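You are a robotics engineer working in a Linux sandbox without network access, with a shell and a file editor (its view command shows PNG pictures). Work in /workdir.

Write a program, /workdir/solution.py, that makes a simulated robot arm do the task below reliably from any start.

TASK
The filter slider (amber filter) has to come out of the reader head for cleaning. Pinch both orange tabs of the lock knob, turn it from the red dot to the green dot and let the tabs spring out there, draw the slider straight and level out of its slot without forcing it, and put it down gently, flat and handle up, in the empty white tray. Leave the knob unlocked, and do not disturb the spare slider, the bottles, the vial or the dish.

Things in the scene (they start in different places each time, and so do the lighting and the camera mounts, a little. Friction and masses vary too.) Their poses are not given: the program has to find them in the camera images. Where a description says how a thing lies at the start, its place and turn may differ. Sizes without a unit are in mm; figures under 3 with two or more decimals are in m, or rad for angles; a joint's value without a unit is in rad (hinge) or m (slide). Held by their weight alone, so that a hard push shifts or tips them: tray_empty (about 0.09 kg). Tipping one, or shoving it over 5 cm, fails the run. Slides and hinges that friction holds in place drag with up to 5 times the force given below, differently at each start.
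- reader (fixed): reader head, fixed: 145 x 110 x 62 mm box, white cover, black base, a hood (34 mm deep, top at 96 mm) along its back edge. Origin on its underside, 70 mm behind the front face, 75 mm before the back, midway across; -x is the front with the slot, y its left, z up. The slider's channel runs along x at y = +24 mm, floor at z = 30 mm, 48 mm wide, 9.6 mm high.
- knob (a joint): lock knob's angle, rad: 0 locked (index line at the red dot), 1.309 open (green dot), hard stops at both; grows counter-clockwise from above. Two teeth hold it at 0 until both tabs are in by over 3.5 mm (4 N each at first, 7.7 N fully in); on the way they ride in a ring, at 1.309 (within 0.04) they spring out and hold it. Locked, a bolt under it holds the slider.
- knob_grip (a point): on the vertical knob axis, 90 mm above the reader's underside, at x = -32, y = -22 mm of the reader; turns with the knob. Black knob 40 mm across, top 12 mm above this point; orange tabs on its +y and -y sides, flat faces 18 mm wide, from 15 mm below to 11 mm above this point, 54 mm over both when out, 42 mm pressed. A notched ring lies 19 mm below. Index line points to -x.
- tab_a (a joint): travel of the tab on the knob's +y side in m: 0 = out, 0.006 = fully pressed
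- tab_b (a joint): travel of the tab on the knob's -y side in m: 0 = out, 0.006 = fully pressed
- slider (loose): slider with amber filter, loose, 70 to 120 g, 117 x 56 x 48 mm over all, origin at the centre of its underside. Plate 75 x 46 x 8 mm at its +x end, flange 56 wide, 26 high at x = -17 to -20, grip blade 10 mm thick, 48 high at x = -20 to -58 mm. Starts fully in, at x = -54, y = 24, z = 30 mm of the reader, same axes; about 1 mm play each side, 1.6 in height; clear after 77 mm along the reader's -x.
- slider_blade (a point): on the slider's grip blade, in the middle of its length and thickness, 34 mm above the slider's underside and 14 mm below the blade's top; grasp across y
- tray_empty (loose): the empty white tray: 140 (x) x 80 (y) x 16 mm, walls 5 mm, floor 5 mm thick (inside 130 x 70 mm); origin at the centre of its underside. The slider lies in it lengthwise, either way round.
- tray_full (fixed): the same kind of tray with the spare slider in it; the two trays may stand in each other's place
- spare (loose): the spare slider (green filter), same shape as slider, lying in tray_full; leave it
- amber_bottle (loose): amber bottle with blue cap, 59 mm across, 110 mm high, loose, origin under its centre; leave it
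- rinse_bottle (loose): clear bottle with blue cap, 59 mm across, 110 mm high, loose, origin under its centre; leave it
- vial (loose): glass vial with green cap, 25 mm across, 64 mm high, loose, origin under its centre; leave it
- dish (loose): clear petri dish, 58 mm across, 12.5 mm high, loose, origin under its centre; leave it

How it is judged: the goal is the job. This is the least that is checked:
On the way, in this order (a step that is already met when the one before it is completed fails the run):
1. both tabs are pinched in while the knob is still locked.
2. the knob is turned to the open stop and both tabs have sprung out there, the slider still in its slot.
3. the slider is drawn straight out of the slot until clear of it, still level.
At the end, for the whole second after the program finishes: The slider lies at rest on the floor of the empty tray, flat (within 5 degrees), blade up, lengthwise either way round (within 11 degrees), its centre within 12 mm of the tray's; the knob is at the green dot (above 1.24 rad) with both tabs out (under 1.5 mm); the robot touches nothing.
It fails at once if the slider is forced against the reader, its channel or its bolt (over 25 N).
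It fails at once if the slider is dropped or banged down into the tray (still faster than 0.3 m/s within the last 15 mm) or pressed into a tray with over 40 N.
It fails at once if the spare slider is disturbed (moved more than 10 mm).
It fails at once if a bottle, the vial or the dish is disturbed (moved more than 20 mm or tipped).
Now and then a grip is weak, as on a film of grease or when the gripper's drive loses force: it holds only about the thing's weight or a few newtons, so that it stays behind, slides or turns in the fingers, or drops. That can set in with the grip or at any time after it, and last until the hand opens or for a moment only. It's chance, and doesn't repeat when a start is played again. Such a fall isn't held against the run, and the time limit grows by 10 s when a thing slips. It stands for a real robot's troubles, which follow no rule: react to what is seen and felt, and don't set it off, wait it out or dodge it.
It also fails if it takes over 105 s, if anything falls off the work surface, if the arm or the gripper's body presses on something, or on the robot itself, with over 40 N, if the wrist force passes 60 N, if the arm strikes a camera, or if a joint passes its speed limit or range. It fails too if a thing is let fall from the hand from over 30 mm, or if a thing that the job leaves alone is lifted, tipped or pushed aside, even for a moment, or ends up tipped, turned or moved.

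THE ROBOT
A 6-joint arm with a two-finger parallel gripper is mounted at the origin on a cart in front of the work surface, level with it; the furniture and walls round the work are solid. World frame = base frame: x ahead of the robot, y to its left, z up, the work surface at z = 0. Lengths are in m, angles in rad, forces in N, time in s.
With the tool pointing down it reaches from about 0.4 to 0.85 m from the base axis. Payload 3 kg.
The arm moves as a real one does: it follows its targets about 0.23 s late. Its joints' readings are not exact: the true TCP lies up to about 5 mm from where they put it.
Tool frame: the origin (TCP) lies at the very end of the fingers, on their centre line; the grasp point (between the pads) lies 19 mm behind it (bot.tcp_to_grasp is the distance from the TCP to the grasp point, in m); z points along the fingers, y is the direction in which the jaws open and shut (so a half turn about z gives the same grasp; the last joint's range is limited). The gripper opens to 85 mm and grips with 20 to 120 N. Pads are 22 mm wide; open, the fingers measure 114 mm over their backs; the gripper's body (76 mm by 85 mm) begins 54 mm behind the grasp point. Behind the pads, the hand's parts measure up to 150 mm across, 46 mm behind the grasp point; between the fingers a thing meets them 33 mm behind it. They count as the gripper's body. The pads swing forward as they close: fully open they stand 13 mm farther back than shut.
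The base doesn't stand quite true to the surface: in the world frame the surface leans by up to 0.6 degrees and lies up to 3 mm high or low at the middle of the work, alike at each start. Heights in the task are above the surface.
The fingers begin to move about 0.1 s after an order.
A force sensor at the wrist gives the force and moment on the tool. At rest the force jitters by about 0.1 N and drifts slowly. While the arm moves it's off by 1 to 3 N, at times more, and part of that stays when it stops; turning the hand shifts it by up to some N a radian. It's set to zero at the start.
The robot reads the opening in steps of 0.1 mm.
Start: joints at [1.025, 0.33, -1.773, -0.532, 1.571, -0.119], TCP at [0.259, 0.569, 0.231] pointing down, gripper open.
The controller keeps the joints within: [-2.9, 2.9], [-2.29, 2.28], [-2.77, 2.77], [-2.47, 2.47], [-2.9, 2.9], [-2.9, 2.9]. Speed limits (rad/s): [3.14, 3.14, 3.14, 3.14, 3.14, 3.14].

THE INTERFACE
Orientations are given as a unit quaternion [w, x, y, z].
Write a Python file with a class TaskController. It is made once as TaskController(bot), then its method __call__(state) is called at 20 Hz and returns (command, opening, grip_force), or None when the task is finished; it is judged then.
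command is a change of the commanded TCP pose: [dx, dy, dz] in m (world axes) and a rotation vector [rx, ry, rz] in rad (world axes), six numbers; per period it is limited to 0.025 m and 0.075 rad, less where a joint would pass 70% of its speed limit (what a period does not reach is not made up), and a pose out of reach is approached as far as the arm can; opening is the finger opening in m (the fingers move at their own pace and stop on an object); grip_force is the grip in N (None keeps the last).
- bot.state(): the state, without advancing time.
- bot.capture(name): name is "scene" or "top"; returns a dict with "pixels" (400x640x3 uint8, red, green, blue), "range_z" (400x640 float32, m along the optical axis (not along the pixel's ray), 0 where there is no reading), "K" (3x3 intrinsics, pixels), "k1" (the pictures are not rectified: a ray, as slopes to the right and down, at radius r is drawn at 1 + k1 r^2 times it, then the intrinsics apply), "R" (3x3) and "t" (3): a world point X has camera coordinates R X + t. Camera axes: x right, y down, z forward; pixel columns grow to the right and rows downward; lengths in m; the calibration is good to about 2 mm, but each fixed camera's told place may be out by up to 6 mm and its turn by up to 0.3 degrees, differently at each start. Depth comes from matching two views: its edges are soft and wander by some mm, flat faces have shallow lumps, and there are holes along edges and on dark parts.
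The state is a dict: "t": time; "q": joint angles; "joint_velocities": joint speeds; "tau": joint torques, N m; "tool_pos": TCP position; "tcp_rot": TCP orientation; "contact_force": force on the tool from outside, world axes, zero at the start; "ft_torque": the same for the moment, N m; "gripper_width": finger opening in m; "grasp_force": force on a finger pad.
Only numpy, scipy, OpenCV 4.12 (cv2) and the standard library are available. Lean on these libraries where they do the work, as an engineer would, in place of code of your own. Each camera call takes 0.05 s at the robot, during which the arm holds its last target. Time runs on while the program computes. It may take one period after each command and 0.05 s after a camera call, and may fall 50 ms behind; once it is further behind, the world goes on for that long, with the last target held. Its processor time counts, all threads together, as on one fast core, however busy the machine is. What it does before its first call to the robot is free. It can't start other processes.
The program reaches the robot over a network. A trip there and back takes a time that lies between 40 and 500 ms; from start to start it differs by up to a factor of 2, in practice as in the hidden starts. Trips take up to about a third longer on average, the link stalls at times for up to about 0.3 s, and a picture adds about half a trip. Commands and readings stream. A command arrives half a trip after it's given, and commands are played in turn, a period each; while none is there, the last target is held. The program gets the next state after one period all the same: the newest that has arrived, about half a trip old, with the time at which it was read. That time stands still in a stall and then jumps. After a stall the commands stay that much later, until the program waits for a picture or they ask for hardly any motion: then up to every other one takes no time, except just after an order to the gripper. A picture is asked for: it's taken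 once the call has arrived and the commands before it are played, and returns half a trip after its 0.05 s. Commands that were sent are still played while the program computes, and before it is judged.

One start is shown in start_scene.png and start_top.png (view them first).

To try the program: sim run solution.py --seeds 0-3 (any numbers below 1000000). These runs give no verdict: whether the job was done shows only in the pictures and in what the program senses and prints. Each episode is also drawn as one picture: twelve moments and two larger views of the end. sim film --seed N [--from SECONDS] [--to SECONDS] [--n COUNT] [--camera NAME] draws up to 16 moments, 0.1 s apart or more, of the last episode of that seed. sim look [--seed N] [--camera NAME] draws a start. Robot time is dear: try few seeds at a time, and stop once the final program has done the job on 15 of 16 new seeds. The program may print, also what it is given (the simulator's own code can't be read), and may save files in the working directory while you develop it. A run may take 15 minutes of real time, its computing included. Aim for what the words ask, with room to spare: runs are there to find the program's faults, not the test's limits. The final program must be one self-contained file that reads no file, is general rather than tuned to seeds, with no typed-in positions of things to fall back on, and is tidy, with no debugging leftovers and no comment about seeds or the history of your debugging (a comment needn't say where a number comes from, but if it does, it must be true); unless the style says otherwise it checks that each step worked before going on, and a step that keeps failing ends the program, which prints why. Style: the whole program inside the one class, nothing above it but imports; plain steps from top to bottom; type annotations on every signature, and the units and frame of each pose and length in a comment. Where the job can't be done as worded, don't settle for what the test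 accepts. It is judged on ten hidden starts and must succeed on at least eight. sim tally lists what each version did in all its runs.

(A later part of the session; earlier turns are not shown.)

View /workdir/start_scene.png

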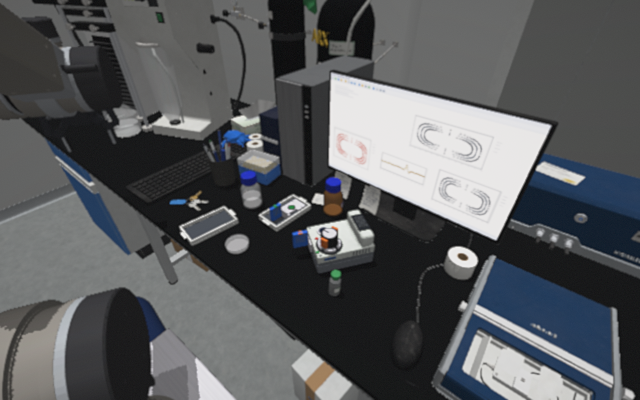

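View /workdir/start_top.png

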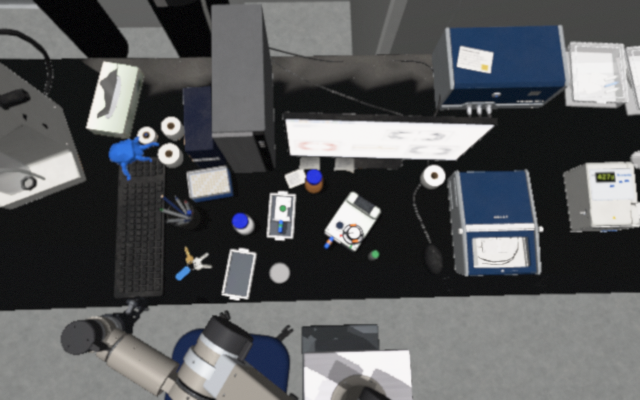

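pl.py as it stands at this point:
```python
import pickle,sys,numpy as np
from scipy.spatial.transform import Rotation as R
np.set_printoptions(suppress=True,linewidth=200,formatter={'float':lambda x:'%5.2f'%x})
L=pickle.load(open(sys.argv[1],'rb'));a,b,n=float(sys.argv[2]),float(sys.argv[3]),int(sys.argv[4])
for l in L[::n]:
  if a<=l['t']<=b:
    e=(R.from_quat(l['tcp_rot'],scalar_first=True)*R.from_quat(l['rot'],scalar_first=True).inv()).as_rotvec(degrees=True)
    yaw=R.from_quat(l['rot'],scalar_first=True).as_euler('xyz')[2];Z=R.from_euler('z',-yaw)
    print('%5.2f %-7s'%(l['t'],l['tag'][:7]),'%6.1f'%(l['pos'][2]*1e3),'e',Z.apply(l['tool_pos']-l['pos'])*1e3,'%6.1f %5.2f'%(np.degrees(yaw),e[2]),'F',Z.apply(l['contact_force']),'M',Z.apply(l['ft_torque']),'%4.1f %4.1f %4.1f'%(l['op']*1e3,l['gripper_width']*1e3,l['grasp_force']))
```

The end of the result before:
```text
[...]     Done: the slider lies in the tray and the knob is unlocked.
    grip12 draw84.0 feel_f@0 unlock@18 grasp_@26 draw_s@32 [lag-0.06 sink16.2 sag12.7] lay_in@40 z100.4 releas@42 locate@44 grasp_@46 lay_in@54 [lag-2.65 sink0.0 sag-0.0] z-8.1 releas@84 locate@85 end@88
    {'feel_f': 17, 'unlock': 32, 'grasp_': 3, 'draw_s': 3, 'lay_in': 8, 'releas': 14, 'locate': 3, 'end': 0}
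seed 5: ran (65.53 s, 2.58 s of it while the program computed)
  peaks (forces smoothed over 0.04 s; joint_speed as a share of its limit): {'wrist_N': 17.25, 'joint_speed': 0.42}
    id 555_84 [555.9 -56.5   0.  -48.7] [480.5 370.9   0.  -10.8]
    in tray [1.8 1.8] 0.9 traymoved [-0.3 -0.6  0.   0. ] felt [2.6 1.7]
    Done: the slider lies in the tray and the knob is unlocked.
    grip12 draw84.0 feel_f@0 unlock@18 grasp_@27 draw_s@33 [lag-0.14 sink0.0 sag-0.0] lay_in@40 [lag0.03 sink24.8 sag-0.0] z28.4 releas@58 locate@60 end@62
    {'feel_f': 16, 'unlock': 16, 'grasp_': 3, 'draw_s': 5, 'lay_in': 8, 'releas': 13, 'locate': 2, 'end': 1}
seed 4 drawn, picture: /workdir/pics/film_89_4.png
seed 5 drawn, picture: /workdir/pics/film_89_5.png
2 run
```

```bash
cd /workdir; python3 pl.py data/log_526_95.pkl 31.5 44 6 | cut -c1-130; python3 pl.py data/log_612_96.pkl 17 23 5; sim tally | tail -3; cat solution.py; awk 'length>120' solution.py
```

```text
31.70 grasp_s   41.7 e [-0.22  0.08  0.48]  -54.7  0.00 F [-0.16  0.05  0.60] M [ 0.02 -0.01 -0.01]  0.0  9.9  2.9
31.98 grasp_s   41.7 e [-0.22  0.09  0.49]  -54.7  0.00 F [-0.76 -0.11  3.04] M [-0.02  0.07 -0.01]  0.0  9.8 20.4
32.31 grasp_s   41.7 e [-0.21  0.09  0.47]  -54.7  0.00 F [-0.68 -0.10  3.03] M [-0.03  0.06  0.01]  0.0  9.8 20.4
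32.61 grasp_s   42.1 e [-0.22  0.09  0.16]  -54.7  0.00 F [-0.72 -0.12  3.02] M [-0.01  0.08 -0.00]  0.0  9.8 20.4
32.91 grasp_s   42.4 e [-0.24  0.08 -0.24]  -54.7  0.00 F [ 0.07  0.03 -0.12] M [ 0.04 -0.02 -0.01]  0.0  9.9  7.6
33.21 grasp_s   42.4 e [-0.24  0.08 -0.22]  -54.7  0.00 F [ 0.12  0.11 -0.22] M [ 0.01 -0.03 -0.01]  0.0  9.9  7.5
33.51 draw_sl   42.4 e [-0.22  0.09 -0.21]  -54.7  0.00 F [ 0.02  0.17  1.71] M [ 0.04 -0.05 -0.00] 26.0  9.6 24.7
33.79 draw_sl   42.4 e [-0.24  0.08 -0.22]  -54.7  0.00 F [-0.01  0.09  0.19] M [-0.02  0.00 -0.00] 18.0 25.9  0.0
34.11 draw_sl   42.4 e [-0.19  0.10  0.40]  -54.7  0.00 F [ 0.28  0.39 -0.15] M [ 0.01 -0.02  0.01] 18.0 26.1  0.0
34.41 draw_sl   42.4 e [-0.20  0.12  0.50]  -54.7  0.00 F [ 0.12  0.25 -0.28] M [ 0.00  0.00 -0.01] 18.0 18.0  0.0
34.70 draw_sl   42.4 e [-0.20  0.09  0.49]  -54.7  0.00 F [ 0.27  0.25 -0.45] M [ 0.01  0.01  0.01] 18.0 18.0  0.0
35.01 draw_sl   42.4 e [-0.21  0.11  0.49]  -54.7  0.00 F [-0.06 -0.04 -0.07] M [ 0.00  0.00 -0.01] 16.2 18.0  0.0
35.31 draw_sl   42.4 e [-0.20  0.12  0.51]  -54.7  0.00 F [ 0.07 -0.05  0.07] M [ 0.00 -0.00 -0.02] 13.5 17.1  0.0
35.60 draw_sl   42.4 e [-0.22  0.10  0.49]  -54.7  0.00 F [ 0.19 -0.09  0.07] M [-0.01 -0.01 -0.01] 10.8 14.5  0.0
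35.88 draw_sl   42.4 e [-0.21  0.10  0.49]  -54.7  0.00 F [ 0.19  0.06  0.02] M [-0.00  0.01  0.00]  8.1 12.1  0.0
36.19 draw_sl   42.4 e [-0.21  0.11  0.50]  -54.7  0.00 F [-0.60 -0.27  3.09] M [-0.03  0.08 -0.01]  0.0  9.8 20.5
36.50 draw_sl   42.4 e [-0.20  0.10  0.49]  -54.7  0.00 F [ 0.18  0.06 -0.27] M [ 0.01 -0.01 -0.02]  0.0  9.9  4.8
36.81 draw_sl   42.4 e [-0.21  0.11  0.49]  -54.7  0.00 F [ 0.04 -0.02 -0.10] M [ 0.00 -0.03 -0.02]  0.0  9.9  4.4
37.08 draw_sl   42.4 e [-0.21  0.11  0.50]  -54.7  0.00 F [ 0.12 -0.09 -0.29] M [ 0.00 -0.02 -0.01] 26.0  9.9  4.4
37.40 draw_sl   42.4 e [-0.21  0.11  0.48]  -54.7  0.00 F [-0.01  0.03 -0.20] M [ 0.01 -0.02 -0.01] 26.0  9.9  4.4
37.59 draw_sl   42.4 e [-0.21  0.08  0.47]  -54.7  0.00 F [ 0.01 -0.09  0.10] M [-0.00 -0.01 -0.01] 18.0 24.5  0.0
37.98 draw_sl   42.4 e [-0.21  0.11  0.49]  -54.7  0.00 F [-0.03 -0.03  0.18] M [ 0.00  0.00  0.00] 18.0 26.1  0.0
38.30 draw_sl   42.4 e [-0.19  0.12  0.51]  -54.7  0.00 F [-0.06 -0.07  0.04] M [-0.01  0.01 -0.01] 18.0 18.0  0.0
38.58 draw_sl   42.4 e [-0.19  0.12  0.50]  -54.7  0.00 F [ 0.01 -0.06  0.27] M [ 0.01  0.00 -0.02] 18.0 18.0  0.0
38.91 draw_sl   42.4 e [-0.20  0.11  0.49]  -54.7  0.00 F [-0.05  0.08 -0.05] M [-0.01 -0.01  0.02] 15.8 18.0  0.0
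39.19 draw_sl   42.4 e [-0.18  0.09  0.49]  -54.7 -0.00 F [-0.04  0.14 -0.02] M [-0.01 -0.01 -0.01] 13.0 16.8  0.0
39.51 draw_sl   42.4 e [-0.20  0.10  0.49]  -54.7  0.00 F [ 0.14  0.07 -0.13] M [-0.01 -0.01  0.00] 10.3 14.0  0.0
39.79 draw_sl   42.4 e [-0.22  0.10  0.48]  -54.7  0.00 F [ 0.03  0.08 -0.09] M [-0.02 -0.01  0.00]  7.6 11.5  0.0
40.09 draw_sl   42.4 e [-0.21  0.12  0.49]  -54.7  0.00 F [-0.66 -0.28  2.67] M [-0.04  0.06 -0.02]  0.0  9.8 20.4
40.38 draw_sl   42.4 e [-0.19  0.11  0.49]  -54.7  0.00 F [-0.71 -0.27  2.85] M [-0.02  0.08 -0.00]  0.0  9.8 20.4
40.69 draw_sl   42.5 e [-0.20  0.11  0.48]  -54.7  0.00 F [-0.63 -0.28  2.83] M [-0.04  0.06  0.00]  0.0  9.8 20.4
41.00 draw_sl   42.5 e [-0.04  0.13  0.49]  -54.7  0.00 F [-0.64 -0.26  2.92] M [-0.04  0.06 -0.02]  0.0  9.8 20.4
41.30 draw_sl   42.5 e [ 0.56  0.11  0.45]  -54.7  0.00 F [-0.61 -0.29  2.85] M [-0.04  0.08 -0.00]  0.0  9.8 20.4
41.60 draw_sl   42.5 e [ 1.50  0.11  0.44]  -54.7  0.00 F [-0.78 -0.23  2.89] M [-0.03  0.08  0.00]  0.0  9.8 20.4
41.91 draw_sl   42.5 e [ 2.64  0.57  0.87]  -54.7 -0.01 F [ 0.25 -2.54 -0.89] M [-0.47 -0.08 -0.23]  0.0  9.8 20.0
42.22 draw_sl   42.5 e [ 3.36  0.33  0.45]  -54.7 -0.00 F [ 0.81 -0.98  2.65] M [-0.15 -0.26 -0.11]  0.0  9.8 20.3
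42.50 draw_sl   42.6 e [ 4.90  0.24  0.35]  -54.7  0.01 F [ 1.84 -0.56  7.47] M [-0.08 -0.52 -0.08]  0.0  9.8 21.0
42.80 draw_sl   42.6 e [ 7.14  0.21  0.28]  -54.7  0.01 F [ 1.10 -0.55  5.92] M [-0.04 -0.46 -0.08]  0.0  9.8 20.9
43.11 draw_sl   42.7 e [ 8.48  0.20  0.24]  -54.7  0.01 F [ 0.92 -1.00  5.52] M [-0.02 -0.45 -0.06]  0.0  9.8 20.8
43.39 draw_sl   42.7 e [ 9.01  0.17  0.21]  -54.7  0.01 F [ 1.31 -0.32  4.40] M [-0.05 -0.41 -0.07]  0.0  9.8 20.7
43.69 draw_sl   42.7 e [ 8.85  0.07  0.19]  -54.7  0.01 F [-0.05 -0.06  1.73] M [-0.01 -0.19 -0.02]  0.0  9.8 20.2
44.00 draw_sl   42.8 e [ 8.71  0.07  0.25]  -54.7  0.01 F [ 0.36 -0.39 -0.87] M [-0.07 -0.02 -0.04]  0.0  9.8 19.9
17.02 feel_fo   81.7 e [-0.24  0.02  0.51] -100.1  0.00 F [-0.14 -0.19 -0.18] M [-0.03 -0.00 -0.01] 70.3 76.2  0.0
17.27 feel_fo   81.7 e [-0.27  0.01  0.48] -100.1  0.01 F [-0.04 -0.12 -0.31] M [-0.01  0.00  0.01] 68.0 74.0  0.0
17.54 feel_fo   81.7 e [-0.25  0.02  0.51] -100.1  0.00 F [-0.15 -0.03 -0.20] M [ 0.01 -0.01 -0.00] 65.8 71.4  0.0
17.80 feel_fo   81.7 e [-0.23  0.03  0.50] -100.1  0.00 F [-0.21 -0.02 -0.20] M [ 0.00 -0.00 -0.01] 63.5 69.4  0.0
18.02 unlock    81.7 e [-0.23 -4.56  0.84] -100.1  0.00 F [-0.96  3.75  2.56] M [ 0.75  0.13 -0.01] 66.0 67.4  1.8
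18.27 unlock    81.7 e [-0.21 -6.09  1.02] -100.1  0.00 F [-0.85  4.57  4.01] M [ 0.93  0.17 -0.00] 66.0 65.1  2.2
18.55 unlock    81.7 e [-0.21 -5.94  1.12] -100.1  0.00 F [ 0.54  4.09 -3.18] M [ 0.58 -0.12 -0.05] 66.0 65.8  1.8
18.77 unlock    81.8 e [-0.08 -2.89  0.74] -100.1  0.00 F [-0.05  0.13  0.21] M [ 0.01  0.01 -0.00] 58.2 66.0  0.0
19.04 unlock    82.4 e [ 0.02 -0.28 -0.05] -100.1 -0.05 F [ 0.25  0.17  0.27] M [-0.01 -0.01  0.02] 55.2 66.0  0.0
19.25 unlock    83.5 e [-0.41 -0.00 -1.14] -100.1 -0.02 F [ 0.02  0.11  0.01] M [-0.00  0.01  0.01] 50.1 66.0  0.0
19.53 unlock    84.4 e [-0.67 -0.04 -2.17] -100.1  0.00 F [ 0.14  0.17  0.09] M [-0.01 -0.02 -0.01] 45.5 56.9  0.0
19.77 unlock    84.7 e [-0.65  0.38 -2.15] -100.1  0.00 F [ 0.15 -0.56  8.67] M [-0.13 -0.02  0.05] 43.6 52.6  4.7
20.02 unlock    84.7 e [-0.67  0.21 -2.42] -100.1  0.01 F [ 0.06 -0.22 12.62] M [-0.05 -0.04 -0.02] 34.9 47.5  6.4
20.28 unlock    84.7 e [-0.67  0.08 -2.65] -100.1  0.01 F [ 0.23 -0.00 14.67] M [-0.03 -0.04 -0.04] 30.0 44.4  7.4
20.55 unlock    84.7 e [-0.67  0.06 -2.42] -100.1  0.01 F [ 0.42 -3.96 15.63] M [-0.78 -0.10 -0.06] 30.0 42.2 18.2
20.77 unlock    84.7 e [-0.65  0.06 -2.41] -100.1  0.00 F [ 0.23 -3.93 15.27] M [-0.81 -0.07 -0.07] 30.0 42.0 18.2
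21.04 unlock    84.7 e [-0.65  0.06 -2.40] -100.1  0.00 F [ 0.19 -4.08 15.25] M [-0.82 -0.09 -0.06] 30.0 42.0 18.2
21.27 unlock    84.7 e [-0.67  0.08 -2.41]  -97.3 -2.76 F [-0.12 -4.14 15.24] M [-0.81 -0.05 -0.08] 30.0 42.0 18.3
21.52 unlock    84.7 e [-0.64  0.18 -2.39]  -89.9 -10.16 F [-0.47 -4.04 15.25] M [-0.81  0.07 -0.06] 30.0 42.0 18.3
21.76 unlock    84.7 e [-0.60  0.30 -2.39]  -79.3 -20.82 F [-1.21 -3.93 15.25] M [-0.80  0.19 -0.06] 30.0 42.0 18.3
22.00 unlock    84.7 e [-0.52  0.39 -2.43]  -66.7 -30.61 F [-2.73 -4.34 15.70] M [-0.95  0.49 -0.11] 30.0 42.0 18.5
22.28 unlock    84.7 e [-0.38  0.43 -2.44]  -53.6 -35.55 F [-6.78 -5.07 15.94] M [-1.09  1.23 -0.11] 30.0 42.0 18.9
22.53 unlock    84.7 e [-0.28  0.45 -2.45]  -41.3 -37.24 F [-11.16 -7.13 17.50] M [-1.56  1.96 -0.13] 30.0 42.0 19.2
22.78 unlock    84.7 e [-0.17  0.40 -2.47]  -31.2 -35.47 F [-16.39 -7.60 19.21] M [-1.51  2.69 -0.12] 30.0 42.0 19.4
version 9, dev.py: 6 runs, on seeds 0-5; peak wrist force 61 N, highest fall 135 mm, largest shift of a thing to be left alone 0 mm
version 10, dev.py: 4 runs, on seeds 1-2,4-5; peak wrist force 29 N, highest fall 122 mm, largest shift of a thing to be left alone 0 mm
The program as it stands hasn't run.
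from collections import deque
from collections.abc import Callable, Generator
from typing import Any

import cv2
import numpy as np
from scipy import ndimage, optimize
from scipy.spatial.transform import Rotation


class TaskController:
    """Unlock the reader, draw out its filter slider and lay it in the empty tray.

    The cameras find the things to some mm. The fingers then feel for the knob, which ties the
    pictures to the arm well enough for the slot's 1 mm of play.

    Units are m, rad, N and s unless a comment says mm. A pose is [x, y, z, yaw] and, unless said
    otherwise, lies in the bench frame: the world frame, tilted and raised onto the measured work
    surface. The hand always points down; its pose is that of the TCP. Each step is a generator
    that sets the hand's target and yields once per control period.
    """

    PERIOD = 0.05  # s
    LAG = 1.0  # s, ample time from an order to reading its effect
    TRIES = 4
    LEAST_LIKENESS = 0.5  # correlation between a picture and a drawing of the thing sought
    HIDDEN = 0.06  # m: a point counts as hidden if a camera sees something this far in front of it

    # Hand: forces in N, openings in m, TCP heights in m in the bench frame.
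    GRIP_FORCE, WEAK_GRIP = 20.0, 9.0  # light, so that a tilted slider can pivot flat in the fingers
    WIDE_OPEN, ROUND_TABS, ROUND_BLADE = 0.085, 0.066, 0.026
    TRAVEL_Z, OVER_KNOB_Z = 0.19, 0.125
    MOST_TWIST = 2.4  # rad between the hand's yaw and the arm's bearing, within the last joint's range
    ASIDE = 0.55  # rad about the base that takes the arm off a place as the top camera sees it
    HAND_BOXES = np.array([  # the hand when shut on the blade: (x0, x1, y0, y1, bottom), mm from the TCP
        (-11, 11, -14, 14, 0), (-14, 14, -24, 24, 32), (-20, 20, -20, 20, 38), (-14, 14, -37, 37, 44),
        (-14, 14, -44, 44, 54), (-14, 14, -50, 50, 64), (-14, 14, -58, 58, 72), (-14, 14, -66, 66, 80),
        (-38, 38, -43, 43, 73)])

    # Knob: widths in m as the gripper reads them at first touch, angles in rad.
    KNOB = np.array([-0.032, -0.022, 0.082])  # m, reader frame: the TCP when on the knob
    KNOB_WIDTH, TABS_OUT, TABS_IN = 0.0397, 0.0553, 0.042
    LOCKED_YAW = -np.pi / 4  # of the locked knob in the reader frame, as the pictures show it
    OPEN_ANGLE = 1.309

    # Slider and tray.
    SLOT = np.array([-0.054, 0.024, 0.030])  # m, reader frame: the slider when fully in
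    DEEP_GRIP = np.array([-0.0345, 0.0, 0.012])  # m, slider frame: the TCP, with the whole pads on the blade
    HIGH_GRIP = np.array([-0.0345, 0.0, 0.029])  # m, slider frame: the TCP, where a bottle stands close
    LOOSE_GRIP = np.array([-0.040, 0.0, 0.023])  # m, slider frame: the TCP, above any tray's rim
    FILTER = np.array([0.021, 0.0, 0.008])  # m, slider frame: centre of the amber filter
    TIP = np.array([0.0585, 0.0, 0.0])  # m, slider frame: the plate's far lower edge
    CORNERS = np.array([[x, side * y, 0.0] for side in (-1, 1)  # m, slider frame: its outline
                        for x, y in ((0.0585, 0.023), (-0.020, 0.028), (-0.0585, 0.005))])
    SLIDER_BOXES = np.array([  # plate, flange, blade: (x0, x1, y0, y1, bottom), mm, slider frame
        (-17, 58.5, -23, 23, 0), (-20, -17, -28, 28, 0), (-58.5, -20, -5, 5, 0)])
    FILTER_RADIUS, BLADE_HEIGHT, PLATE_LENGTH, SLOT_HEADROOM = 0.011, 0.048, 0.075, 0.0016  # m
    DRAWS = (0.084, 0.081, 0.0785)  # m, lengths of pull that clear the slot, the roomiest first
    TRAY_INSIDE = np.array([0.065, 0.035])  # m, tray frame: half the inner length and width
    TRAY_FLOOR, TRAY_RIM, CARRY_Z = 0.005, 0.016, 0.155  # m, bench frame: slider's underside
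    TRAY_TRIM = (-0.0025, 0.0)  # x, y in m, bench frame: cancels the arm's measured mean miss at the tray

    # Looks, as upright prisms in mm in each thing's own frame: (outline, bottom, top, colour).
    # An outline is a box (x0, x1, y0, y1) or a disc (x, y, radius); a colour is grey or RGB.
    BLUE, AMBER = (0.15, 0.4, 0.9), (1.0, 0.55, 0.2)
    READER_LOOK = (
        ((-70, 75, -55, 55), 43, 62, 1.0), ((-70, 75, -55, 55), 0, 43, 0.3),  # cover, base
        ((41, 73, -52, 52), 62, 93, 1.0), ((41, 73, -30, 30), 96, 96, 0.25),  # hood
        ((-31, 24, 12), 62, 62, 0.2),  # window
        ((-32, -22, 30), 62, 71, 0.15), ((-32, -22, 28), 71, 71, 0.8),  # ring
        ((-32, -22, 20), 71, 102, 0.1), ((-32, -22, 17), 102, 102, 0.95),  # knob
        ((-17, -7, 7), 75, 101, AMBER), ((-47, -37, 7), 75, 101, AMBER),  # tabs
        ((-74, -71, -4, 52), 30, 56, 0.9),  # slider's flange
        ((-112, -74, 19, 29), 30, 78, BLUE), ((-98, -88, 19, 29), 78, 78, AMBER))  # its blade
    TRAY_LOOK = (
        ((-70, 70, 35, 40), 0, 16, 1.0), ((-70, 70, -40, -35), 0, 16, 1.0),  # sides
        ((65, 70, -40, 40), 0, 16, 1.0), ((-70, -65, -40, 40), 0, 16, 1.0),  # ends
        ((70, 77, -15, 15), 13, 16, 1.0), ((-77, -70, -15, 15), 13, 16, 1.0),  # lugs
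        ((-65, 65, -35, 35), 0, 5, 0.4))  # floor
    SLIDER_LOOK = (
        ((-17, 58, -23, 23), 0, 8, 1.0), ((-4, 26, -23, -16), 8, 8, 0.1),  # plate, notch
        ((21, 0, 11), 8, 8, AMBER), ((-20, -17, -28, 28), 0, 26, 1.0),  # filter, flange
        ((-58, -20, -5, 5), 0, 48, BLUE), ((-44, -34, -5, 5), 48, 48, AMBER))  # blade

    def __init__(self, bot: Any) -> None:
        cv2.setNumThreads(1)
        self.bot = bot
        self.state = bot.state()
        self.sent_pos = np.array(self.state["tool_pos"])  # m, world frame: the commanded TCP
        self.sent_rot = Rotation.from_quat(self.state["tcp_rot"], scalar_first=True)
        self.bench_rot, self.bench_origin = Rotation.identity(), np.zeros(3)  # m, world frame
        self.target = self.hand_pose()
        self.opening = self.WIDE_OPEN
        self.wrenches: deque[np.ndarray] = deque(maxlen=3)  # N and N m, world axes
        self.wrench_zero = np.zeros(6)
        self.cameras: dict[str, dict] = {}  # "R" and "t" (m) from the bench frame to each camera
        self.reader, self.tray = np.zeros(4), np.zeros(4)  # poses
        self.obstacles = np.zeros((0, 4))  # upright cylinders (x, y, top, radius), m, bench frame
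        self.slot_grip, self.full_draw = self.DEEP_GRIP, self.DRAWS[0]  # m, slider frame; m
        self.hold = np.zeros(4)  # pose of the hand in the frame of the slider it holds
        self.sink, self.sag = 0.0, 0.0  # m that it has slid down in the fingers, and that its tip hangs lower
        self.steps = self.job()

    def __call__(self, state: dict) -> tuple[np.ndarray, float, float] | None:
        self.state = state
        self.wrenches.append(np.r_[state["contact_force"], state["ft_torque"]])
        try:
            next(self.steps)
        except StopIteration:
            return None
        except RuntimeError as reason:
            print(f"Stopped: {reason}.")
            return None
        pos = self.bench_rot.apply(self.target[:3]) + self.bench_origin  # m, world frame
        rot = self.bench_rot * Rotation.from_euler("xz", [np.pi, self.target[3]])
        command = np.r_[pos - self.sent_pos, (rot * self.sent_rot.inv()).as_rotvec()]
< truncated lines 186-646 >
..., patch))))
        areas = np.bincount(labels.ravel())  # mm^2
        areas[(areas < 200) | (areas > 800)] = 0
        if not areas.any():
            return 0.0
        amber = patch[labels == areas.argmax()]
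        # The fingers may hide the filter's near edge, so go by the far one.
        seen = np.r_[np.percentile(amber[:, 0], 98) - self.FILTER_RADIUS, amber[:, 1:].mean(axis=0)]
        ray = seen - self.local(slider, -view["R"].T @ view["t"])
        forward, _, up = seen - ray * seen[1] / ray[1] - self.FILTER  # m, in the blade's plane
        # Turning about the pads takes the filter down and back; the rest is sliding.
        arms = np.array([self.FILTER, self.TIP]) - self.pivot()  # m, slider frame
        pitches = Rotation.from_euler("y", np.arange(0.0, 0.5, 0.005))
        filter_moves, tip_moves = (pitches.apply(arm) - arm for arm in arms)
        k = max(np.count_nonzero((filter_moves[:, 0] >= forward) & (filter_moves[:, 2] >= up)) - 1, 0)
        self.sink, self.sag = max(filter_moves[k, 2] - up, 0.0), -tip_moves[k, 2]
        return float(forward - filter_moves[k, 0])

    # ------------------------------------------------------------------ moving and feeling

    def move(self, goal: np.ndarray, speed: float = 0.12, seconds: float = 0.3, opening: float | None = None,
             unless: Callable[[], bool] | None = None) -> Generator:
        """Ease to the pose `goal` and to `opening` (m) at a mean `speed` (m/s), in no less than `seconds`."""
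        start, change = self.target.copy(), goal - self.target
        openings = [self.opening, self.opening if opening is None else opening]
        seconds = max(seconds, np.linalg.norm(change[:3]) / speed, abs(change[3]) / 0.9)
        for share in np.linspace(0, 1, int(np.ceil(seconds / self.PERIOD)) + 1)[1:]:
            if unless and unless():
                return
            eased = share * share * (3 - 2 * share)
            self.target = start + eased * change
            self.opening = float(np.interp(eased, [0, 1], openings))
            yield

    def give_way(self, seconds: float) -> Generator:
        """Drift with the force on the hand, slowly enough to stay stable over the link's delay."""
        for _ in self.wait(seconds):
            force = self.wrench()[:3]
            compliance = np.array([4e-5, 4e-5, 2.5e-5])  # m/s per N
            self.target[:3] += (force - np.clip(force, -1.5, 1.5)) * compliance * self.PERIOD
            yield

    def settle(self, seconds: float = LAG + 0.1) -> Generator:
        """Wait until the hand stands at its target, then zero the wrist's sensor."""
        yield from self.wait(seconds)
        for _ in self.wait(3.0):
            if np.linalg.norm((self.hand_pose() - self.target)[:3]) < 0.003:
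                self.wrench_zero = np.mean(self.wrenches, axis=0)
                return
            yield
        raise RuntimeError("the arm does not reach its target")

    def wait(self, seconds: float) -> Generator:
        for _ in range(round(seconds / self.PERIOD)):
            yield

    def wrench(self) -> np.ndarray:
        """Force (N) and moment (N m) on the hand since it last settled, world axes."""
        return self.wrenches[-1] - self.wrench_zero

    def grip_is_weak(self) -> bool:
        return self.state["grasp_force"] < self.WEAK_GRIP

    def hand_is_empty(self) -> bool:
        return self.state["gripper_width"] < 0.005

    # ------------------------------------------------------------------ poses

    def hand_pose(self) -> np.ndarray:
        """The hand's pose as last read."""
        to_bench = self.bench_rot.inv()
        x_axis = (to_bench * Rotation.from_quat(self.state["tcp_rot"], scalar_first=True)).apply([1, 0, 0])
        return np.r_[to_bench.apply(self.state["tool_pos"] - self.bench_origin), self.bearing(x_axis)]

    def hand_for(self, slider: np.ndarray) -> np.ndarray:
        """The hand's pose that puts the held slider at pose `slider`, with the least twist of the wrist."""
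        hand = self.compose(slider, self.hold[:3], self.hold[3])
        hand[3] = np.unwrap([self.bearing(hand), hand[3]])[1]
        return hand

    def held_pose(self, hand: np.ndarray) -> np.ndarray:
        """The held slider's pose with the hand at pose `hand`."""
        return self.compose(hand - [0, 0, 0, self.hold[3]], -self.hold[:3])

    def clearance(self, hand: np.ndarray) -> float:
        """The least gap (m) from the hand at pose `hand`, and the slider in it, to an obstacle."""
        return min(self.gap(hand, self.HAND_BOXES), self.gap(self.held_pose(hand), self.SLIDER_BOXES))

    def gap(self, pose: np.ndarray, boxes: np.ndarray) -> float:
        """The least level gap (m) from `boxes` (mm, frame of `pose`) to obstacles that reach up to them."""
        x0, x1, y0, y1, bottom = boxes.T[..., None] / 1000
        x, y, top = self.local(pose, self.obstacles[:, :3]).T
        gaps = np.hypot(x - x.clip(x0, x1), y - y.clip(y0, y1)) - self.obstacles[:, 3]
        return float(gaps.min(where=top > bottom, initial=np.inf))

    def compose(self, pose: np.ndarray, point: np.ndarray, yaw: float = 0.0) -> np.ndarray:
        """The pose that lies at `point` (m) and `yaw` (rad) in the frame of `pose`."""
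        return np.r_[self.place(pose, point), pose[3] + yaw]

    @staticmethod
    def place(pose: np.ndarray, points: np.ndarray) -> np.ndarray:
        """Points (m) from the frame of `pose` into the bench frame."""
        return points @ Rotation.from_euler("z", pose[3]).as_matrix().T + pose[:3]

    @staticmethod
    def local(pose: np.ndarray, points: np.ndarray) -> np.ndarray:
        """Points (m) from the bench frame into the frame of `pose`."""
        return (points - pose[:3]) @ Rotation.from_euler("z", pose[3]).as_matrix()

    @staticmethod
    def at_height(pose: np.ndarray, z: float) -> np.ndarray:
        return np.array([pose[0], pose[1], z, pose[3]])

    @staticmethod
    def axis(yaw: float) -> np.ndarray:
        return np.array([np.cos(yaw), np.sin(yaw), 0.0])

    @staticmethod
    def bearing(point: np.ndarray) -> float:
        return float(np.arctan2(point[1], point[0]))

    @staticmethod
    def plane_frame(plane: np.ndarray) -> tuple[Rotation, np.ndarray]:
        """Turn and origin (m, world frame) of a frame on the nearly level plane z = a x + b y + c."""
        return Rotation.from_rotvec([plane[1], -plane[0], 0.0]), np.array([0.0, 0.0, plane[2]])

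    # ------------------------------------------------------------------ pictures

    def look(self, name: str) -> dict:
        """A camera's view, calibrated in the bench frame."""
        return self.bot.capture(name) | self.cameras[name]

    def fit_bench(self, view: dict) -> np.ndarray:
        """The work surface as (a, b, c) of z = a x + b y + c (m, world frame)."""
        points = self.cloud(view)[::7]
        radii = np.hypot(points[:, 0], points[:, 1])
        points = points[(np.abs(points[:, 2]) < 0.03) & (radii > 0.34) & (radii < 1.1)]
        terms = np.c_[points[:, :2], np.ones(len(points))]

        def misfit(plane: np.ndarray) -> np.ndarray:
            return terms @ plane - points[:, 2]

        return optimize.least_squares(misfit, np.zeros(3), loss="cauchy", f_scale=0.003).x

    def find(self, view: dict, look: tuple, yaw_span: float, near: np.ndarray | None = None,
             accept: Callable[[dict, np.ndarray], bool] | None = None) -> np.ndarray | None:
        """The pose of a thing on the bench, within the arm's reach or `near` a pose; None if it isn't seen.

        It is sought over `yaw_span` (rad). Places that `accept` refuses are passed over.
        """
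        def features(colours: np.ndarray) -> np.ndarray:
            """Brightness, amber against green, and thin bright lines such as a rim, at half resolution."""
            grey = colours.mean(axis=2)
            lines = cv2.GaussianBlur(cv2.morphologyEx(grey, cv2.MORPH_TOPHAT, np.ones((7, 7))), (0, 0), 1.0)
            return cv2.pyrDown(np.dstack([grey, 2 * (colours[..., 0] - colours[..., 1]), 4 * lines]))

        points, tops, _, mask = self.render(look, np.array([0.0, 0.0, 100.0]))
        cell, size = 0.0025, 100  # m per cell of the plan view; cells across the drawing
        middle = (size - 1) / 2
        low, high = ([0.15, -0.6], [0.9, 0.7]) if near is None else (near[:2] - 0.16, near[:2] + 0.16)
        y, x = np.mgrid[low[1]:high[1]:cell, low[0]:high[0]:cell]
        grid = np.dstack([x, y, np.full(x.shape, points[0, 0, 2])])  # m, bench frame
        plan = features(self.colours_at(view, grid) * (self.cover(view, grid) < self.HIDDEN)[..., None])
        drawing = cv2.resize(np.dstack([tops, mask]), (size, size), interpolation=cv2.INTER_AREA)
        stamp = np.dstack([features(drawing[..., :3]), cv2.pyrDown(drawing[..., 3])])
        yaws, scores = np.arange(-yaw_span / 2, yaw_span / 2, 0.1), []
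        for yaw in yaws:
            turned = cv2.warpAffine(stamp, cv2.getRotationMatrix2D((middle / 2, middle / 2), -np.degrees(yaw), 1), None)
            used = np.uint8(turned[..., 3] > 0.5)
            scores.append(cv2.matchTemplate(plan, turned[..., :3], cv2.TM_CCOEFF_NORMED, mask=used))
        scores = np.where(np.abs(scores) <= 1, scores, 0)  # blank places give no valid score
        best = scores.max(axis=0)
        rows, cols = np.nonzero((best == ndimage.maximum_filter(best, 13)) & (best > self.LEAST_LIKENESS))
        for k in np.argsort(-best[rows, cols]):
            row, col = rows[k], cols[k]
            guess = np.r_[grid[2 * row, 2 * col, :2] + middle * cell, 0.0, yaws[scores[:, row, col].argmax()]]
            if accept is None or accept(view, guess):
                return self.refine(view, look, guess)
        return None

    def refine(self, view: dict, look: tuple, guess: np.ndarray) -> np.ndarray:
        """The pose of a thing, with x, y and yaw fitted to the picture from the pose `guess`."""
        *layers, mask = self.render(look, self.local(guess, -view["R"].T @ view["t"]))
        mask &= self.cover(view, self.place(guess, layers[0])) < self.HIDDEN
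        points, tops, walls = (layer[::2, ::2][mask[::2, ::2]] for layer in layers)
        shades = np.c_[tops.ravel(), walls.ravel(), np.ones(tops.size)]  # their gains stand for the lighting

        def seen(fit: np.ndarray) -> np.ndarray:
            return self.colours_at(view, self.place(np.insert(fit[:3], 2, guess[2]), points)).ravel()

        def misfit(fit: np.ndarray) -> np.ndarray:
            return seen(fit) - shades @ fit[3:]

        def slopes(fit: np.ndarray) -> np.ndarray:
            steps = np.diag([5e-4, 5e-4, 5e-3])  # m, m, rad
            by_pose = [(seen(fit[:3] + step) - seen(fit[:3] - step)) / (2 * step.sum()) for step in steps]
            return np.column_stack([*by_pose, -shades])

        fit = optimize.least_squares(misfit, [*guess[[0, 1, 3]], 0.8, 0.5, 0.07], slopes, loss="soft_l1", f_scale=0.08,
                                     x_scale=[1e-3, 1e-3, 0.02, 0.1, 0.1, 0.1], max_nfev=30, ftol=1e-4).x
        return np.insert(fit[:3], 2, guess[2])

    @staticmethod
    def render(look: tuple, eye: np.ndarray) -> tuple[np.ndarray, np.ndarray, np.ndarray, np.ndarray]:
        """Draw a thing as seen from `eye` (m, its frame) on a 1 mm grid level with its first prism's top.

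        Returns the grid's points (m, its frame), the colours of its tops and of its walls, and a mask of
        the thing with a border of bench round it.
        """
        y, x = np.mgrid[-124.5:125, -124.5:125]  # mm, like all lengths below
        eye, level = eye * 1000, look[0][2]
        highest = np.full(x.shape, -1.0)
        tops, walls = np.zeros((2, *x.shape, 3), np.float32)
        for outline, bottom, top, colour in look:
            hit = np.full(x.shape, -2.0)
            for z in np.linspace(bottom, top, (top - bottom) // 3 + 2):
                share = (z - level) / (eye[2] - level)
                u, v = x[:1] + share * (eye[0] - x[:1]), y[:, :1] + share * (eye[1] - y[:, :1])
                if len(outline) == 4:
                    hit[(u > outline[0]) & (u < outline[1]) & (v > outline[2]) & (v < outline[3])] = z
                else:
                    hit[(u - outline[0]) ** 2 + (v - outline[1]) ** 2 < outline[2] ** 2] = z
            shown = hit >= highest
            highest[shown] = hit[shown]
            tops[shown] = (hit[shown, None] == top) * np.array(colour)
            walls[shown] = (hit[shown, None] < top) * np.array(colour)
        mask = cv2.dilate(np.uint8(highest >= 0), np.ones((15, 15))) > 0
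        points = np.dstack([x, y, np.full(x.shape, level)]) / 1000
        return points, cv2.GaussianBlur(tops, (0, 0), 2.5), cv2.GaussianBlur(walls, (0, 0), 2.5), mask

    @staticmethod
    def cloud(view: dict) -> np.ndarray:
        """The view's depth readings as points (m) in the frame that it is calibrated in."""
        rows, cols = np.nonzero(view["range_z"])
        pixels = np.c_[cols, rows].astype(float)[:, None]
        slopes = cv2.undistortPoints(pixels, view["K"], np.array([view["k1"], 0, 0, 0]))[:, 0]
        return (np.c_[slopes, np.ones(len(rows))] * view["range_z"][rows, cols, None] - view["t"]) @ view["R"]

    @staticmethod
    def project(view: dict, points: np.ndarray) -> tuple[np.ndarray, np.ndarray]:
        """Where `points` (m, bench frame) are drawn (rows, columns), and their depths (m)."""
        seen = points @ view["R"].T + view["t"]
        slopes = seen[..., :2] / seen[..., 2:]
        slopes *= 1 + view["k1"] * np.sum(slopes ** 2, axis=-1, keepdims=True)
        return np.moveaxis(slopes * np.diag(view["K"])[:2] + view["K"][:2, 2], -1, 0)[::-1], seen[..., 2]

    def colours_at(self, view: dict, points: np.ndarray) -> np.ndarray:
        """The colours (RGB, 0 to 1) that the view shows where `points` (m, bench frame) would be drawn."""
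        where, _ = self.project(view, points)
        return np.stack([ndimage.map_coordinates(view["pixels"][..., k], where, np.float32, order=1)
                         for k in range(3)], axis=-1) / 255

    def cover(self, view: dict, points: np.ndarray) -> np.ndarray:
        """How far (m) in front of `points` (m, bench frame) the view sees something; 0 without a reading."""
        where, depths = self.project(view, points)
        readings = ndimage.map_coordinates(view["range_z"], where, order=0)
        return np.where(readings > 0, depths - readings, 0.0)

    @staticmethod
    def is_blue(colours: np.ndarray) -> np.ndarray:
        red, green, blue = np.moveaxis(colours, -1, 0)
        return (blue > red + 0.25) & (blue > green + 0.1)

    @staticmethod
    def is_green(colours: np.ndarray) -> np.ndarray:
        red, green, blue = np.moveaxis(colours, -1, 0)
        return green > np.maximum(red, blue) + 0.11

    @staticmethod
    def is_amber(colours: np.ndarray) -> np.ndarray:
        red, green, blue = np.moveaxis(colours, -1, 0)
        return (red > 0.15) & (red > 1.1 * green) & (red > 1.6 * blue)
```

```bash
cd /workdir; python3 pl.py data/log_612_96.pkl 11.9 13.6 2;  python3 pl.py data/log_612_96.pkl 22.9 24 5; sed -n 106,420p solution.py
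```

```text
11.90 feel_fo   81.7 e [ 0.08 -0.25  0.55]  -10.1 -0.04 F [-0.02 -0.09 -0.03] M [ 0.00  0.01 -0.01] 42.3 45.8  0.0
12.04 feel_fo   81.7 e [ 0.09 -0.24  0.58]  -10.1 -0.04 F [-0.02 -0.08 -0.08] M [-0.01  0.02 -0.01] 41.7 45.1  0.0
12.12 feel_fo   81.7 e [ 0.09 -0.26  0.58]  -10.1 -0.04 F [-0.02 -0.01  0.13] M [-0.00 -0.00 -0.00] 41.2 44.8  0.0
12.22 feel_fo   81.7 e [ 0.12 -0.26  0.61]  -10.1 -0.04 F [-0.02  0.09  0.11] M [ 0.01 -0.01 -0.01] 40.6 44.2  0.0
12.32 feel_fo   81.7 e [ 0.11 -0.01  0.59]  -10.1 -0.04 F [ 0.11 -0.19  0.24] M [ 0.02 -0.03 -0.00] 40.1 43.5  0.0
12.42 feel_fo   81.7 e [ 0.09  0.22  0.57]  -10.1 -0.03 F [-0.14  0.05 -0.02] M [ 0.03  0.01 -0.02] 39.5 43.1  0.0
12.54 feel_fo   81.7 e [ 0.11  0.52  0.59]  -10.1 -0.02 F [-0.56  2.33  2.57] M [ 0.52  0.12  0.03] 85.0 42.3  1.2
12.64 feel_fo   81.7 e [ 0.14  0.74  0.61]  -10.1 -0.02 F [-1.36  4.43  4.47] M [ 0.88  0.20  0.06] 85.0 41.8  2.2
12.75 feel_fo   81.7 e [ 0.15  0.95  0.63]  -10.1 -0.01 F [-2.40  6.76  7.53] M [ 1.42  0.37  0.09] 85.0 41.3  3.5
12.85 feel_fo   81.7 e [ 0.18  1.23  0.64]  -10.1 -0.01 F [-2.61  7.35  8.46] M [ 1.57  0.43  0.09] 85.0 40.8  3.9
12.92 feel_fo   81.7 e [ 0.17  1.35  0.64]  -10.3  0.20 F [-3.29  7.80  9.57] M [ 1.69  0.53  0.11] 85.0 40.5  4.2
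13.02 feel_fo   81.7 e [ 0.15  1.57  0.68]  -11.9  1.86 F [-3.95  9.68 11.06] M [ 2.01  0.65  0.13] 85.0 39.9  5.1
13.11 feel_fo   81.7 e [ 0.15  1.55  0.76]  -15.1  4.98 F [-9.00 10.50 10.72] M [ 2.22  1.59  0.17] 85.0 39.6 14.4
13.20 feel_fo   81.7 e [ 0.11  1.03  0.71]  -19.4  9.32 F [ 0.02 -0.21  1.16] M [ 0.01 -0.02  0.00] 85.0 50.3  0.0
13.31 feel_fo   81.7 e [ 0.05  0.93  0.72]  -24.9 14.75 F [-0.25 -0.08  0.83] M [-0.02  0.01  0.01] 85.0 66.1  0.0
13.35 feel_fo   81.7 e [-0.02  0.81  0.71]  -31.2 21.04 F [-0.08 -0.28  0.80] M [-0.00 -0.01 -0.00] 85.0 71.9  0.0
13.45 feel_fo   81.7 e [-0.03  0.68  0.73]  -38.1 27.98 F [ 0.00 -0.17  1.04] M [ 0.00  0.01 -0.01] 85.0 84.4  0.0
23.03 unlock    84.7 e [-0.11  0.32 -2.46]  -24.6 -29.41 F [-18.99 -7.02 19.84] M [-1.51  3.19 -0.11] 30.0 42.0 19.6
23.29 unlock    84.7 e [-0.09  0.21 -2.48]  -22.8 -18.77 F [-21.14 -7.96 19.77] M [-1.66  3.38 -0.11] 30.0 42.0 19.5
23.52 unlock    84.7 e [-0.08  0.12 -2.49]  -22.8 -9.78 F [-21.40 -9.19 19.67] M [-1.71  3.40 -0.08] 30.0 42.0 19.4
23.78 unlock    84.7 e [-0.07  0.10 -2.45]  -22.8 -2.76 F [-21.40 -11.65 19.65] M [-2.08  3.34 -0.04] 30.4 42.0 19.3
        self.wrenches.append(np.r_[state["contact_force"], state["ft_torque"]])
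        try:
            next(self.steps)
        except StopIteration:
            return None
        except RuntimeError as reason:
            print(f"Stopped: {reason}.")
            return None
        pos = self.bench_rot.apply(self.target[:3]) + self.bench_origin  # m, world frame
        rot = self.bench_rot * Rotation.from_euler("xz", [np.pi, self.target[3]])
        command = np.r_[pos - self.sent_pos, (rot * self.sent_rot.inv()).as_rotvec()]
        self.sent_pos, self.sent_rot = pos, rot
        return command, self.opening, self.GRIP_FORCE

    # ------------------------------------------------------------------ the job

    def job(self) -> Generator:
        self.survey()
        self.plan_pull()
        yield from self.feel_for_knob()
        yield from self.unlock()
        slider, in_slot = self.compose(self.reader, self.SLOT), True
        for _ in range(self.TRIES):
            held = yield from self.grasp_slider(slider, in_slot)
            if held and in_slot:
                held = yield from self.draw_slider()
            if held:
                in_slot = False
                yield from self.lay_in_tray()
            yield from self.release_slider()
            slider, in_slot = yield from self.locate_slider(in_slot)
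            if self.lies_in_tray(slider):
                print("Done: the slider lies in the tray and the knob is unlocked.")
                return
            print("The slider is not in the tray; taking it again.")
        raise RuntimeError("the slider did not get into the tray")

    # ------------------------------------------------------------------ 1. look

    def survey(self) -> None:
        """Measure the bench's plane and find the reader and the empty tray in both cameras."""
        views = {name: self.bot.capture(name) for name in ("top", "scene")}
        planes = [self.fit_bench(view) for view in views.values()]
        for (name, view), plane in zip(views.items(), planes):
            rot, origin = self.plane_frame(plane)
            self.cameras[name] = {"R": view["R"] @ rot.as_matrix(), "t": view["t"] + view["R"] @ origin}
            view.update(self.cameras[name])
        self.bench_rot, self.bench_origin = self.plane_frame(np.mean(planes, axis=0))
        self.target = self.hand_pose()

        self.reader = self.find(views["top"], self.READER_LOOK, 2 * np.pi)
        if self.reader is None:
            raise RuntimeError("the reader is not to be seen")
        self.tray = self.find(views["top"], self.TRAY_LOOK, np.pi, accept=self.tray_is_empty)
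        if self.tray is None:
            raise RuntimeError("the empty tray is not to be seen")
        self.obstacles = self.find_obstacles(views["top"])

        # Make the cameras agree on the reader, then meet halfway between them.
        gap = (self.refine(views["scene"], self.READER_LOOK, self.reader) - self.reader)[:3]  # m, bench frame
        scene = self.cameras["scene"]
        scene["t"] = scene["t"] + scene["R"] @ gap
        self.shift_survey(gap / 2)

    def tray_is_empty(self, view: dict, tray: np.ndarray) -> bool:
        """Whether neither a blue blade nor a green filter shows along the middle of the tray at pose `tray`."""
        x, y = np.mgrid[-0.055:0.055:0.002, -0.012:0.013:0.002]  # m, tray frame
        colours = self.colours_at(view, self.place(tray, np.dstack([x, y, np.full(x.shape, 0.035)])))
        return bool(np.mean(self.is_blue(colours) | self.is_green(colours)) < 0.03)

    def find_obstacles(self, view: dict) -> np.ndarray:
        """The bottles and the vial, by their caps, and the spare's blade, as for `self.obstacles`."""
        def blobs(z: float, is_coloured: Callable[[np.ndarray], np.ndarray]) -> list[np.ndarray]:
            """The points (x, y in m, bench frame) of each coloured patch, were it at height `z` (m)."""
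            x, y = np.mgrid[0.25:0.85:cell, -0.45:0.55:cell]
            labels, count = ndimage.label(is_coloured(self.colours_at(view, np.dstack([x, y, np.full(x.shape, z)]))))
            return [np.c_[x[labels == label], y[labels == label]] for label in range(1, count + 1)]

        cell = 0.002  # m
        cap_area, speck_area = 1.2e-3, 2.5e-4  # m^2
        found = []
        for blob in blobs(0.100, self.is_blue):
            if len(blob) * cell ** 2 > cap_area:
                found += [(*blob.mean(axis=0), 0.110, 0.0225), (*blob.mean(axis=0), 0.085, 0.0295)]
        for blob in blobs(0.060, self.is_green):
            middle = np.r_[blob.mean(axis=0), 0.0]
            if len(blob) * cell ** 2 > speck_area and self.cover(view, middle[None] + [0, 0, 0.060])[0] > -0.03:
                found.append((*middle[:2], 0.064, 0.0125))
        for blob in blobs(0.045, self.is_blue):
            x, y, _ = self.local(self.compose(self.reader, self.SLOT), np.r_[blob.mean(axis=0), 0.0])
            own_blade = -0.075 < x < 0.0 and abs(y) < 0.015
            if len(blob) * cell ** 2 <= cap_area and not own_blade:
                found += [(*point, 0.053, 0.0) for point in blob]
        return np.reshape(found, (-1, 4))

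    def plan_pull(self) -> None:
        """Choose the deepest grip and the longest pull that stay well clear of all that stands about."""
        def room(option: tuple[np.ndarray, float]) -> float:
            grip, draw = option
            self.hold = np.r_[grip, 0.0]
            return min(self.pull_clearance(draw), self.clearance(self.pose_over_tray()), 0.008)

        options = [(grip, draw) for grip in (self.DEEP_GRIP, self.HIGH_GRIP) for draw in self.DRAWS]
        self.slot_grip, self.full_draw = best = max(options, key=room)
        if room(best) < -0.004:  # m; a smaller overlap is within the error of the pictures and the outlines
            raise RuntimeError("something stands in the slider's way and would be pushed aside")

    def pull_clearance(self, draw: float) -> float:
        """The least gap (m) to an obstacle while the slider is drawn by `draw` (m)."""
        return min(self.clearance(self.hand_for(self.compose(self.reader, self.SLOT - [drawn, 0.0, 0.0])))
                   for drawn in np.linspace(0.0, draw, 15))

    def shift_survey(self, shift: np.ndarray) -> None:
        """Move the cameras and all they have seen by `shift` (m, bench frame)."""
        self.reader[:3] += shift
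        self.tray[:3] += shift
        self.obstacles[:, :3] += shift
        for camera in self.cameras.values():
            camera["t"] = camera["t"] - camera["R"] @ shift

    # ------------------------------------------------------------------ 2. feel for the knob

    def feel_for_knob(self) -> Generator:
        """Touch the knob's round body, then its tabs; again if it was far from where it was seen."""
        yield from self.move(self.at_height(self.knob_pose(np.pi / 2), self.TRAVEL_Z), speed=0.3)
        for _ in range(self.TRIES):
            body_offset = yield from self.touch_knob(np.pi / 2, self.KNOB_WIDTH, 0.0055)
            tab_offset = yield from self.touch_knob(0.0, self.TABS_OUT, 0.009)
            if max(abs(body_offset), abs(tab_offset)) < 0.010:
                return
        raise RuntimeError("the fingers could not be centred on the knob")

    def touch_knob(self, angle: float, width: float, rate: float) -> Generator[None, None, float]:
        """Close at `rate` (m/s) until a finger touches, and correct the survey by what that tells.

        `width` (m) is the knob's between the jaws at `angle` (rad). Returns the correction (m).
        """
        self.opening = self.WIDE_OPEN
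        yield from self.wait(0.4)
        yield from self.move(self.knob_pose(angle))
        yield from self.wait(0.3)
        self.opening = width + 0.024
        yield from self.settle()
        free_width = self.state["gripper_width"]
        while self.state["grasp_force"] < 0.8:
            if self.opening < width - 0.016:
                raise RuntimeError("the fingers did not meet the knob")
            free_width = self.state["gripper_width"]
            self.opening -= rate * self.PERIOD
            yield
        across = self.axis(self.target[3] + np.pi / 2)
        slack = max((free_width + self.state["gripper_width"]) / 2 - width, 0.0)  # m
        offset = np.sign(self.wrench()[:3] @ across) * slack / 2 + (self.hand_pose() - self.target)[:3] @ across
        self.shift_survey(offset * across)
        return offset

    def knob_pose(self, angle: float) -> np.ndarray:
        """The hand's pose on the tabs of the knob when that stands at `angle` (rad)."""
        return self.compose(self.reader, self.KNOB, self.LOCKED_YAW + angle)

    # ------------------------------------------------------------------ 3. unlock

    def unlock(self) -> Generator:
        angle, overturn = 0.0, 0.04  # rad; turning a little too far makes sure of the stop
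        for _ in range(self.TRIES):
            pinched = yield from self.pinch_tabs(angle)
            latched = pinched and (yield from self.turn_knob(overturn))
            self.opening = self.ROUND_TABS
            yield from self.wait(0.4)
            if not pinched:
                print("The tabs did not go in; pinching again.")
                continue
            yield from self.move(self.at_height(self.target, self.OVER_KNOB_Z))
            if latched:
                return
            print("The tabs did not spring out at the green dot; turning again.")
            view = yield from self.look_down_from(self.bearing(self.reader) + self.ASIDE)
            angle, overturn = self.knob_angle(view), 0.10
            yield from self.move(self.at_height(self.knob_pose(angle), self.TRAVEL_Z), speed=0.3)
        raise RuntimeError("the knob would not unlock")

    def pinch_tabs(self, angle: float) -> Generator[None, None, bool]:
        """Press the tabs of the knob at `angle` (rad). Returns whether both are in."""
        self.opening = max(self.opening, self.ROUND_TABS)
        yield from self.move(self.knob_pose(angle))
        yield from self.settle(0.6)
        self.opening = self.TABS_OUT + 0.003
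        swing = 0.003  # m that the hand rises, because the pads swing forward as they close
        yield from self.move(self.target + [0, 0, swing, 0], seconds=1.0, opening=self.TABS_IN + 0.002)
        yield from self.move(self.target, seconds=0.5, opening=self.TABS_IN - 0.012)
        yield from self.wait(self.LAG - 0.2)
        return self.state["gripper_width"] < self.TABS_IN + 0.004 and not self.grip_is_weak()

    def turn_knob(self, overturn: float) -> Generator[None, None, bool]:
        """Turn `overturn` (rad) past the open stop and ease off. Returns whether both tabs sprang out."""
        def in_trouble() -> bool:
            return self.grip_is_weak() or abs(self.wrench()[5]) > 1.5

        stop = self.at_height(self.knob_pose(self.OPEN_ANGLE + overturn), self.target[2])
        yield from self.move(stop, seconds=2.2, unless=in_trouble)
        yield from self.wait(0.5)
        yield from self.move(self.target - [0, 0, 0.002, 0.025], seconds=0.6, opening=self.TABS_OUT - 0.004)
        yield from self.wait(self.LAG)
        # At this opening each tab that is out pushes its pad with 5 N; one in the ring doesn't reach it.
        return 3.6 < self.state["grasp_force"] < self.WEAK_GRIP and abs(stop[3] - self.target[3]) < overturn

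    # ------------------------------------------------------------------ 4. grasp the slider

    def grasp_slider(self, slider: np.ndarray, in_slot: bool) -> Generator[None, None, bool]:
        """Take the slider at pose `slider` by its blade. Returns whether it is held."""
        self.hold = np.r_[self.slot_grip if in_slot else self.LOOSE_GRIP, 0.0]
        self.sink, self.sag = 0.0, 0.0
        if abs(self.hand_for(slider)[3] - self.bearing(slider)) > self.MOST_TWIST:
            self.hold[3] = np.pi
        grip = self.hand_for(slider)
        if not in_slot and self.gap(grip, self.HAND_BOXES) < 0.0:
            raise RuntimeError("there is no room for the hand where the slider lies")
        yield from self.move(self.at_height(grip, self.target[2]), 0.25, seconds=0.7, opening=self.ROUND_BLADE)
        yield from self.wait(0.3)
        yield from self.move(grip + [0, 0, 0.018, 0])
        yield from self.move(grip, speed=0.025)
        held = yield from self.close_on_blade()
        if held and in_slot:
            level = self.SLOT[2] + self.hold[2] + 0.0007  # m, TCP height: the plate midway up the channel
            while self.target[2] < level and self.wrench()[2] > -6.0:
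                self.target[2] = min(self.target[2] + 0.002 * self.PERIOD, level)
                yield
            yield from self.give_way(0.4)
        return held

    def close_on_blade(self) -> Generator[None, None, bool]:
        """Close softly, anew if the grip is weak. Returns False if the blade isn't between the fingers."""
        for _ in range(self.TRIES):
            self.opening = 0.018
            yield from self.settle()
            while self.opening > 0.007:
                self.opening -= 0.009 * self.PERIOD
                yield from self.give_way(self.PERIOD)
            self.opening = 0.0
            yield from self.give_way(self.LAG)
            if self.hand_is_empty():
                return False
            if not self.grip_is_weak():
                return True
            print("The grip on the blade is weak; gripping again.")
            self.opening = self.ROUND_BLADE
            yield from self.wait(0.5)
        raise RuntimeError("the grip on the blade stays weak")

    # ------------------------------------------------------------------ 5. draw it out

    def draw_slider(self) -> Generator[None, None, bool]:
        """Draw the slider clear of the slot. Returns whether it is out and firmly held."""
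        def slot_holds_it() -> bool:
            return self.drawn(self.hand_pose()) < self.PLATE_LENGTH - 0.013

        def can_grip_anew() -> bool:
            return self.grip_is_weak() and slot_holds_it()

        for _ in range(self.TRIES):
            slipped = yield from self.slide_to(self.full_draw, unless=can_grip_anew)
            if self.hand_is_empty():
                return False
            if slipped:
                print("The grip went weak in the slot; gripping again.")
                supported = 0.020  # m drawn: the channel alone still holds the slider level
                yield from self.slide_to(min(self.drawn(self.target), supported))
                self.opening = self.ROUND_BLADE
                yield from self.wait(0.5)
                if not (yield from self.close_on_blade()):
                    return False
                continue
            yield from self.wait(0.4)
            behind = self.measure_slip(self.look("scene"))  # m
            yield
            if abs(behind) > 0.003 and self.sink < 0.004 and not self.hand_is_empty():
                print(f"The slider has slid {behind * 1000:.0f} mm in the fingers; allowing for that.")
                self.hold[0] -= behind
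                if self.pull_clearance(self.full_draw) < 0.0 and slot_holds_it():
                    return False
            elif self.grip_is_weak():
                print("The grip is too weak to carry the slider; putting it down.")
                yield from self.lower_slider(0.0, mind_tip=False)
                return False
            else:
                return True
        raise RuntimeError("the slider keeps slipping in the fingers")

    def slide_to(self, goal: float, unless: Callable[[], bool] | None = None) -> Generator[None, None, bool]:
        """Move along the slot until `goal` (m) is drawn, pausing while it binds. Returns whether cut short."""
        out = -self.axis(self.reader[3])
        speed, bound_for = 0.0, 0.0  # m/s, s
        while abs(left := goal - self.drawn(self.target)) > 1e-4:
            if unless and unless():
                return True
            if np.linalg.norm(self.wrench()[:3]) < 10.0:
                speed = float(np.clip(speed * 1.07, 0.0015, 0.016))
            else:
                speed, bound_for = 0.0, bound_for + self.PERIOD
            if bound_for > 5.0:
                raise RuntimeError("the slider binds in its slot")
            self.target[:3] += np.clip(left, -speed * self.PERIOD, speed * self.PERIOD) * out
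            yield from self.give_way(self.PERIOD)
        return False

    def drawn(self, hand: np.ndarray) -> float:
        """How far (m) the held slider is out of its slot with the hand at pose `hand`."""
        return self.SLOT[0] + self.hold[0] - self.local(self.reader, hand[:3])[0]

    # ------------------------------------------------------------------ 6. lay it in the tray

    def lay_in_tray(self) -> Generator:
        """Carry the slider over the bottles and lower it onto the tray's floor; break off if it is lost."""
        goal = self.pose_over_tray()
        carry_z = self.CARRY_Z + self.hold[2]  # m, TCP height
```

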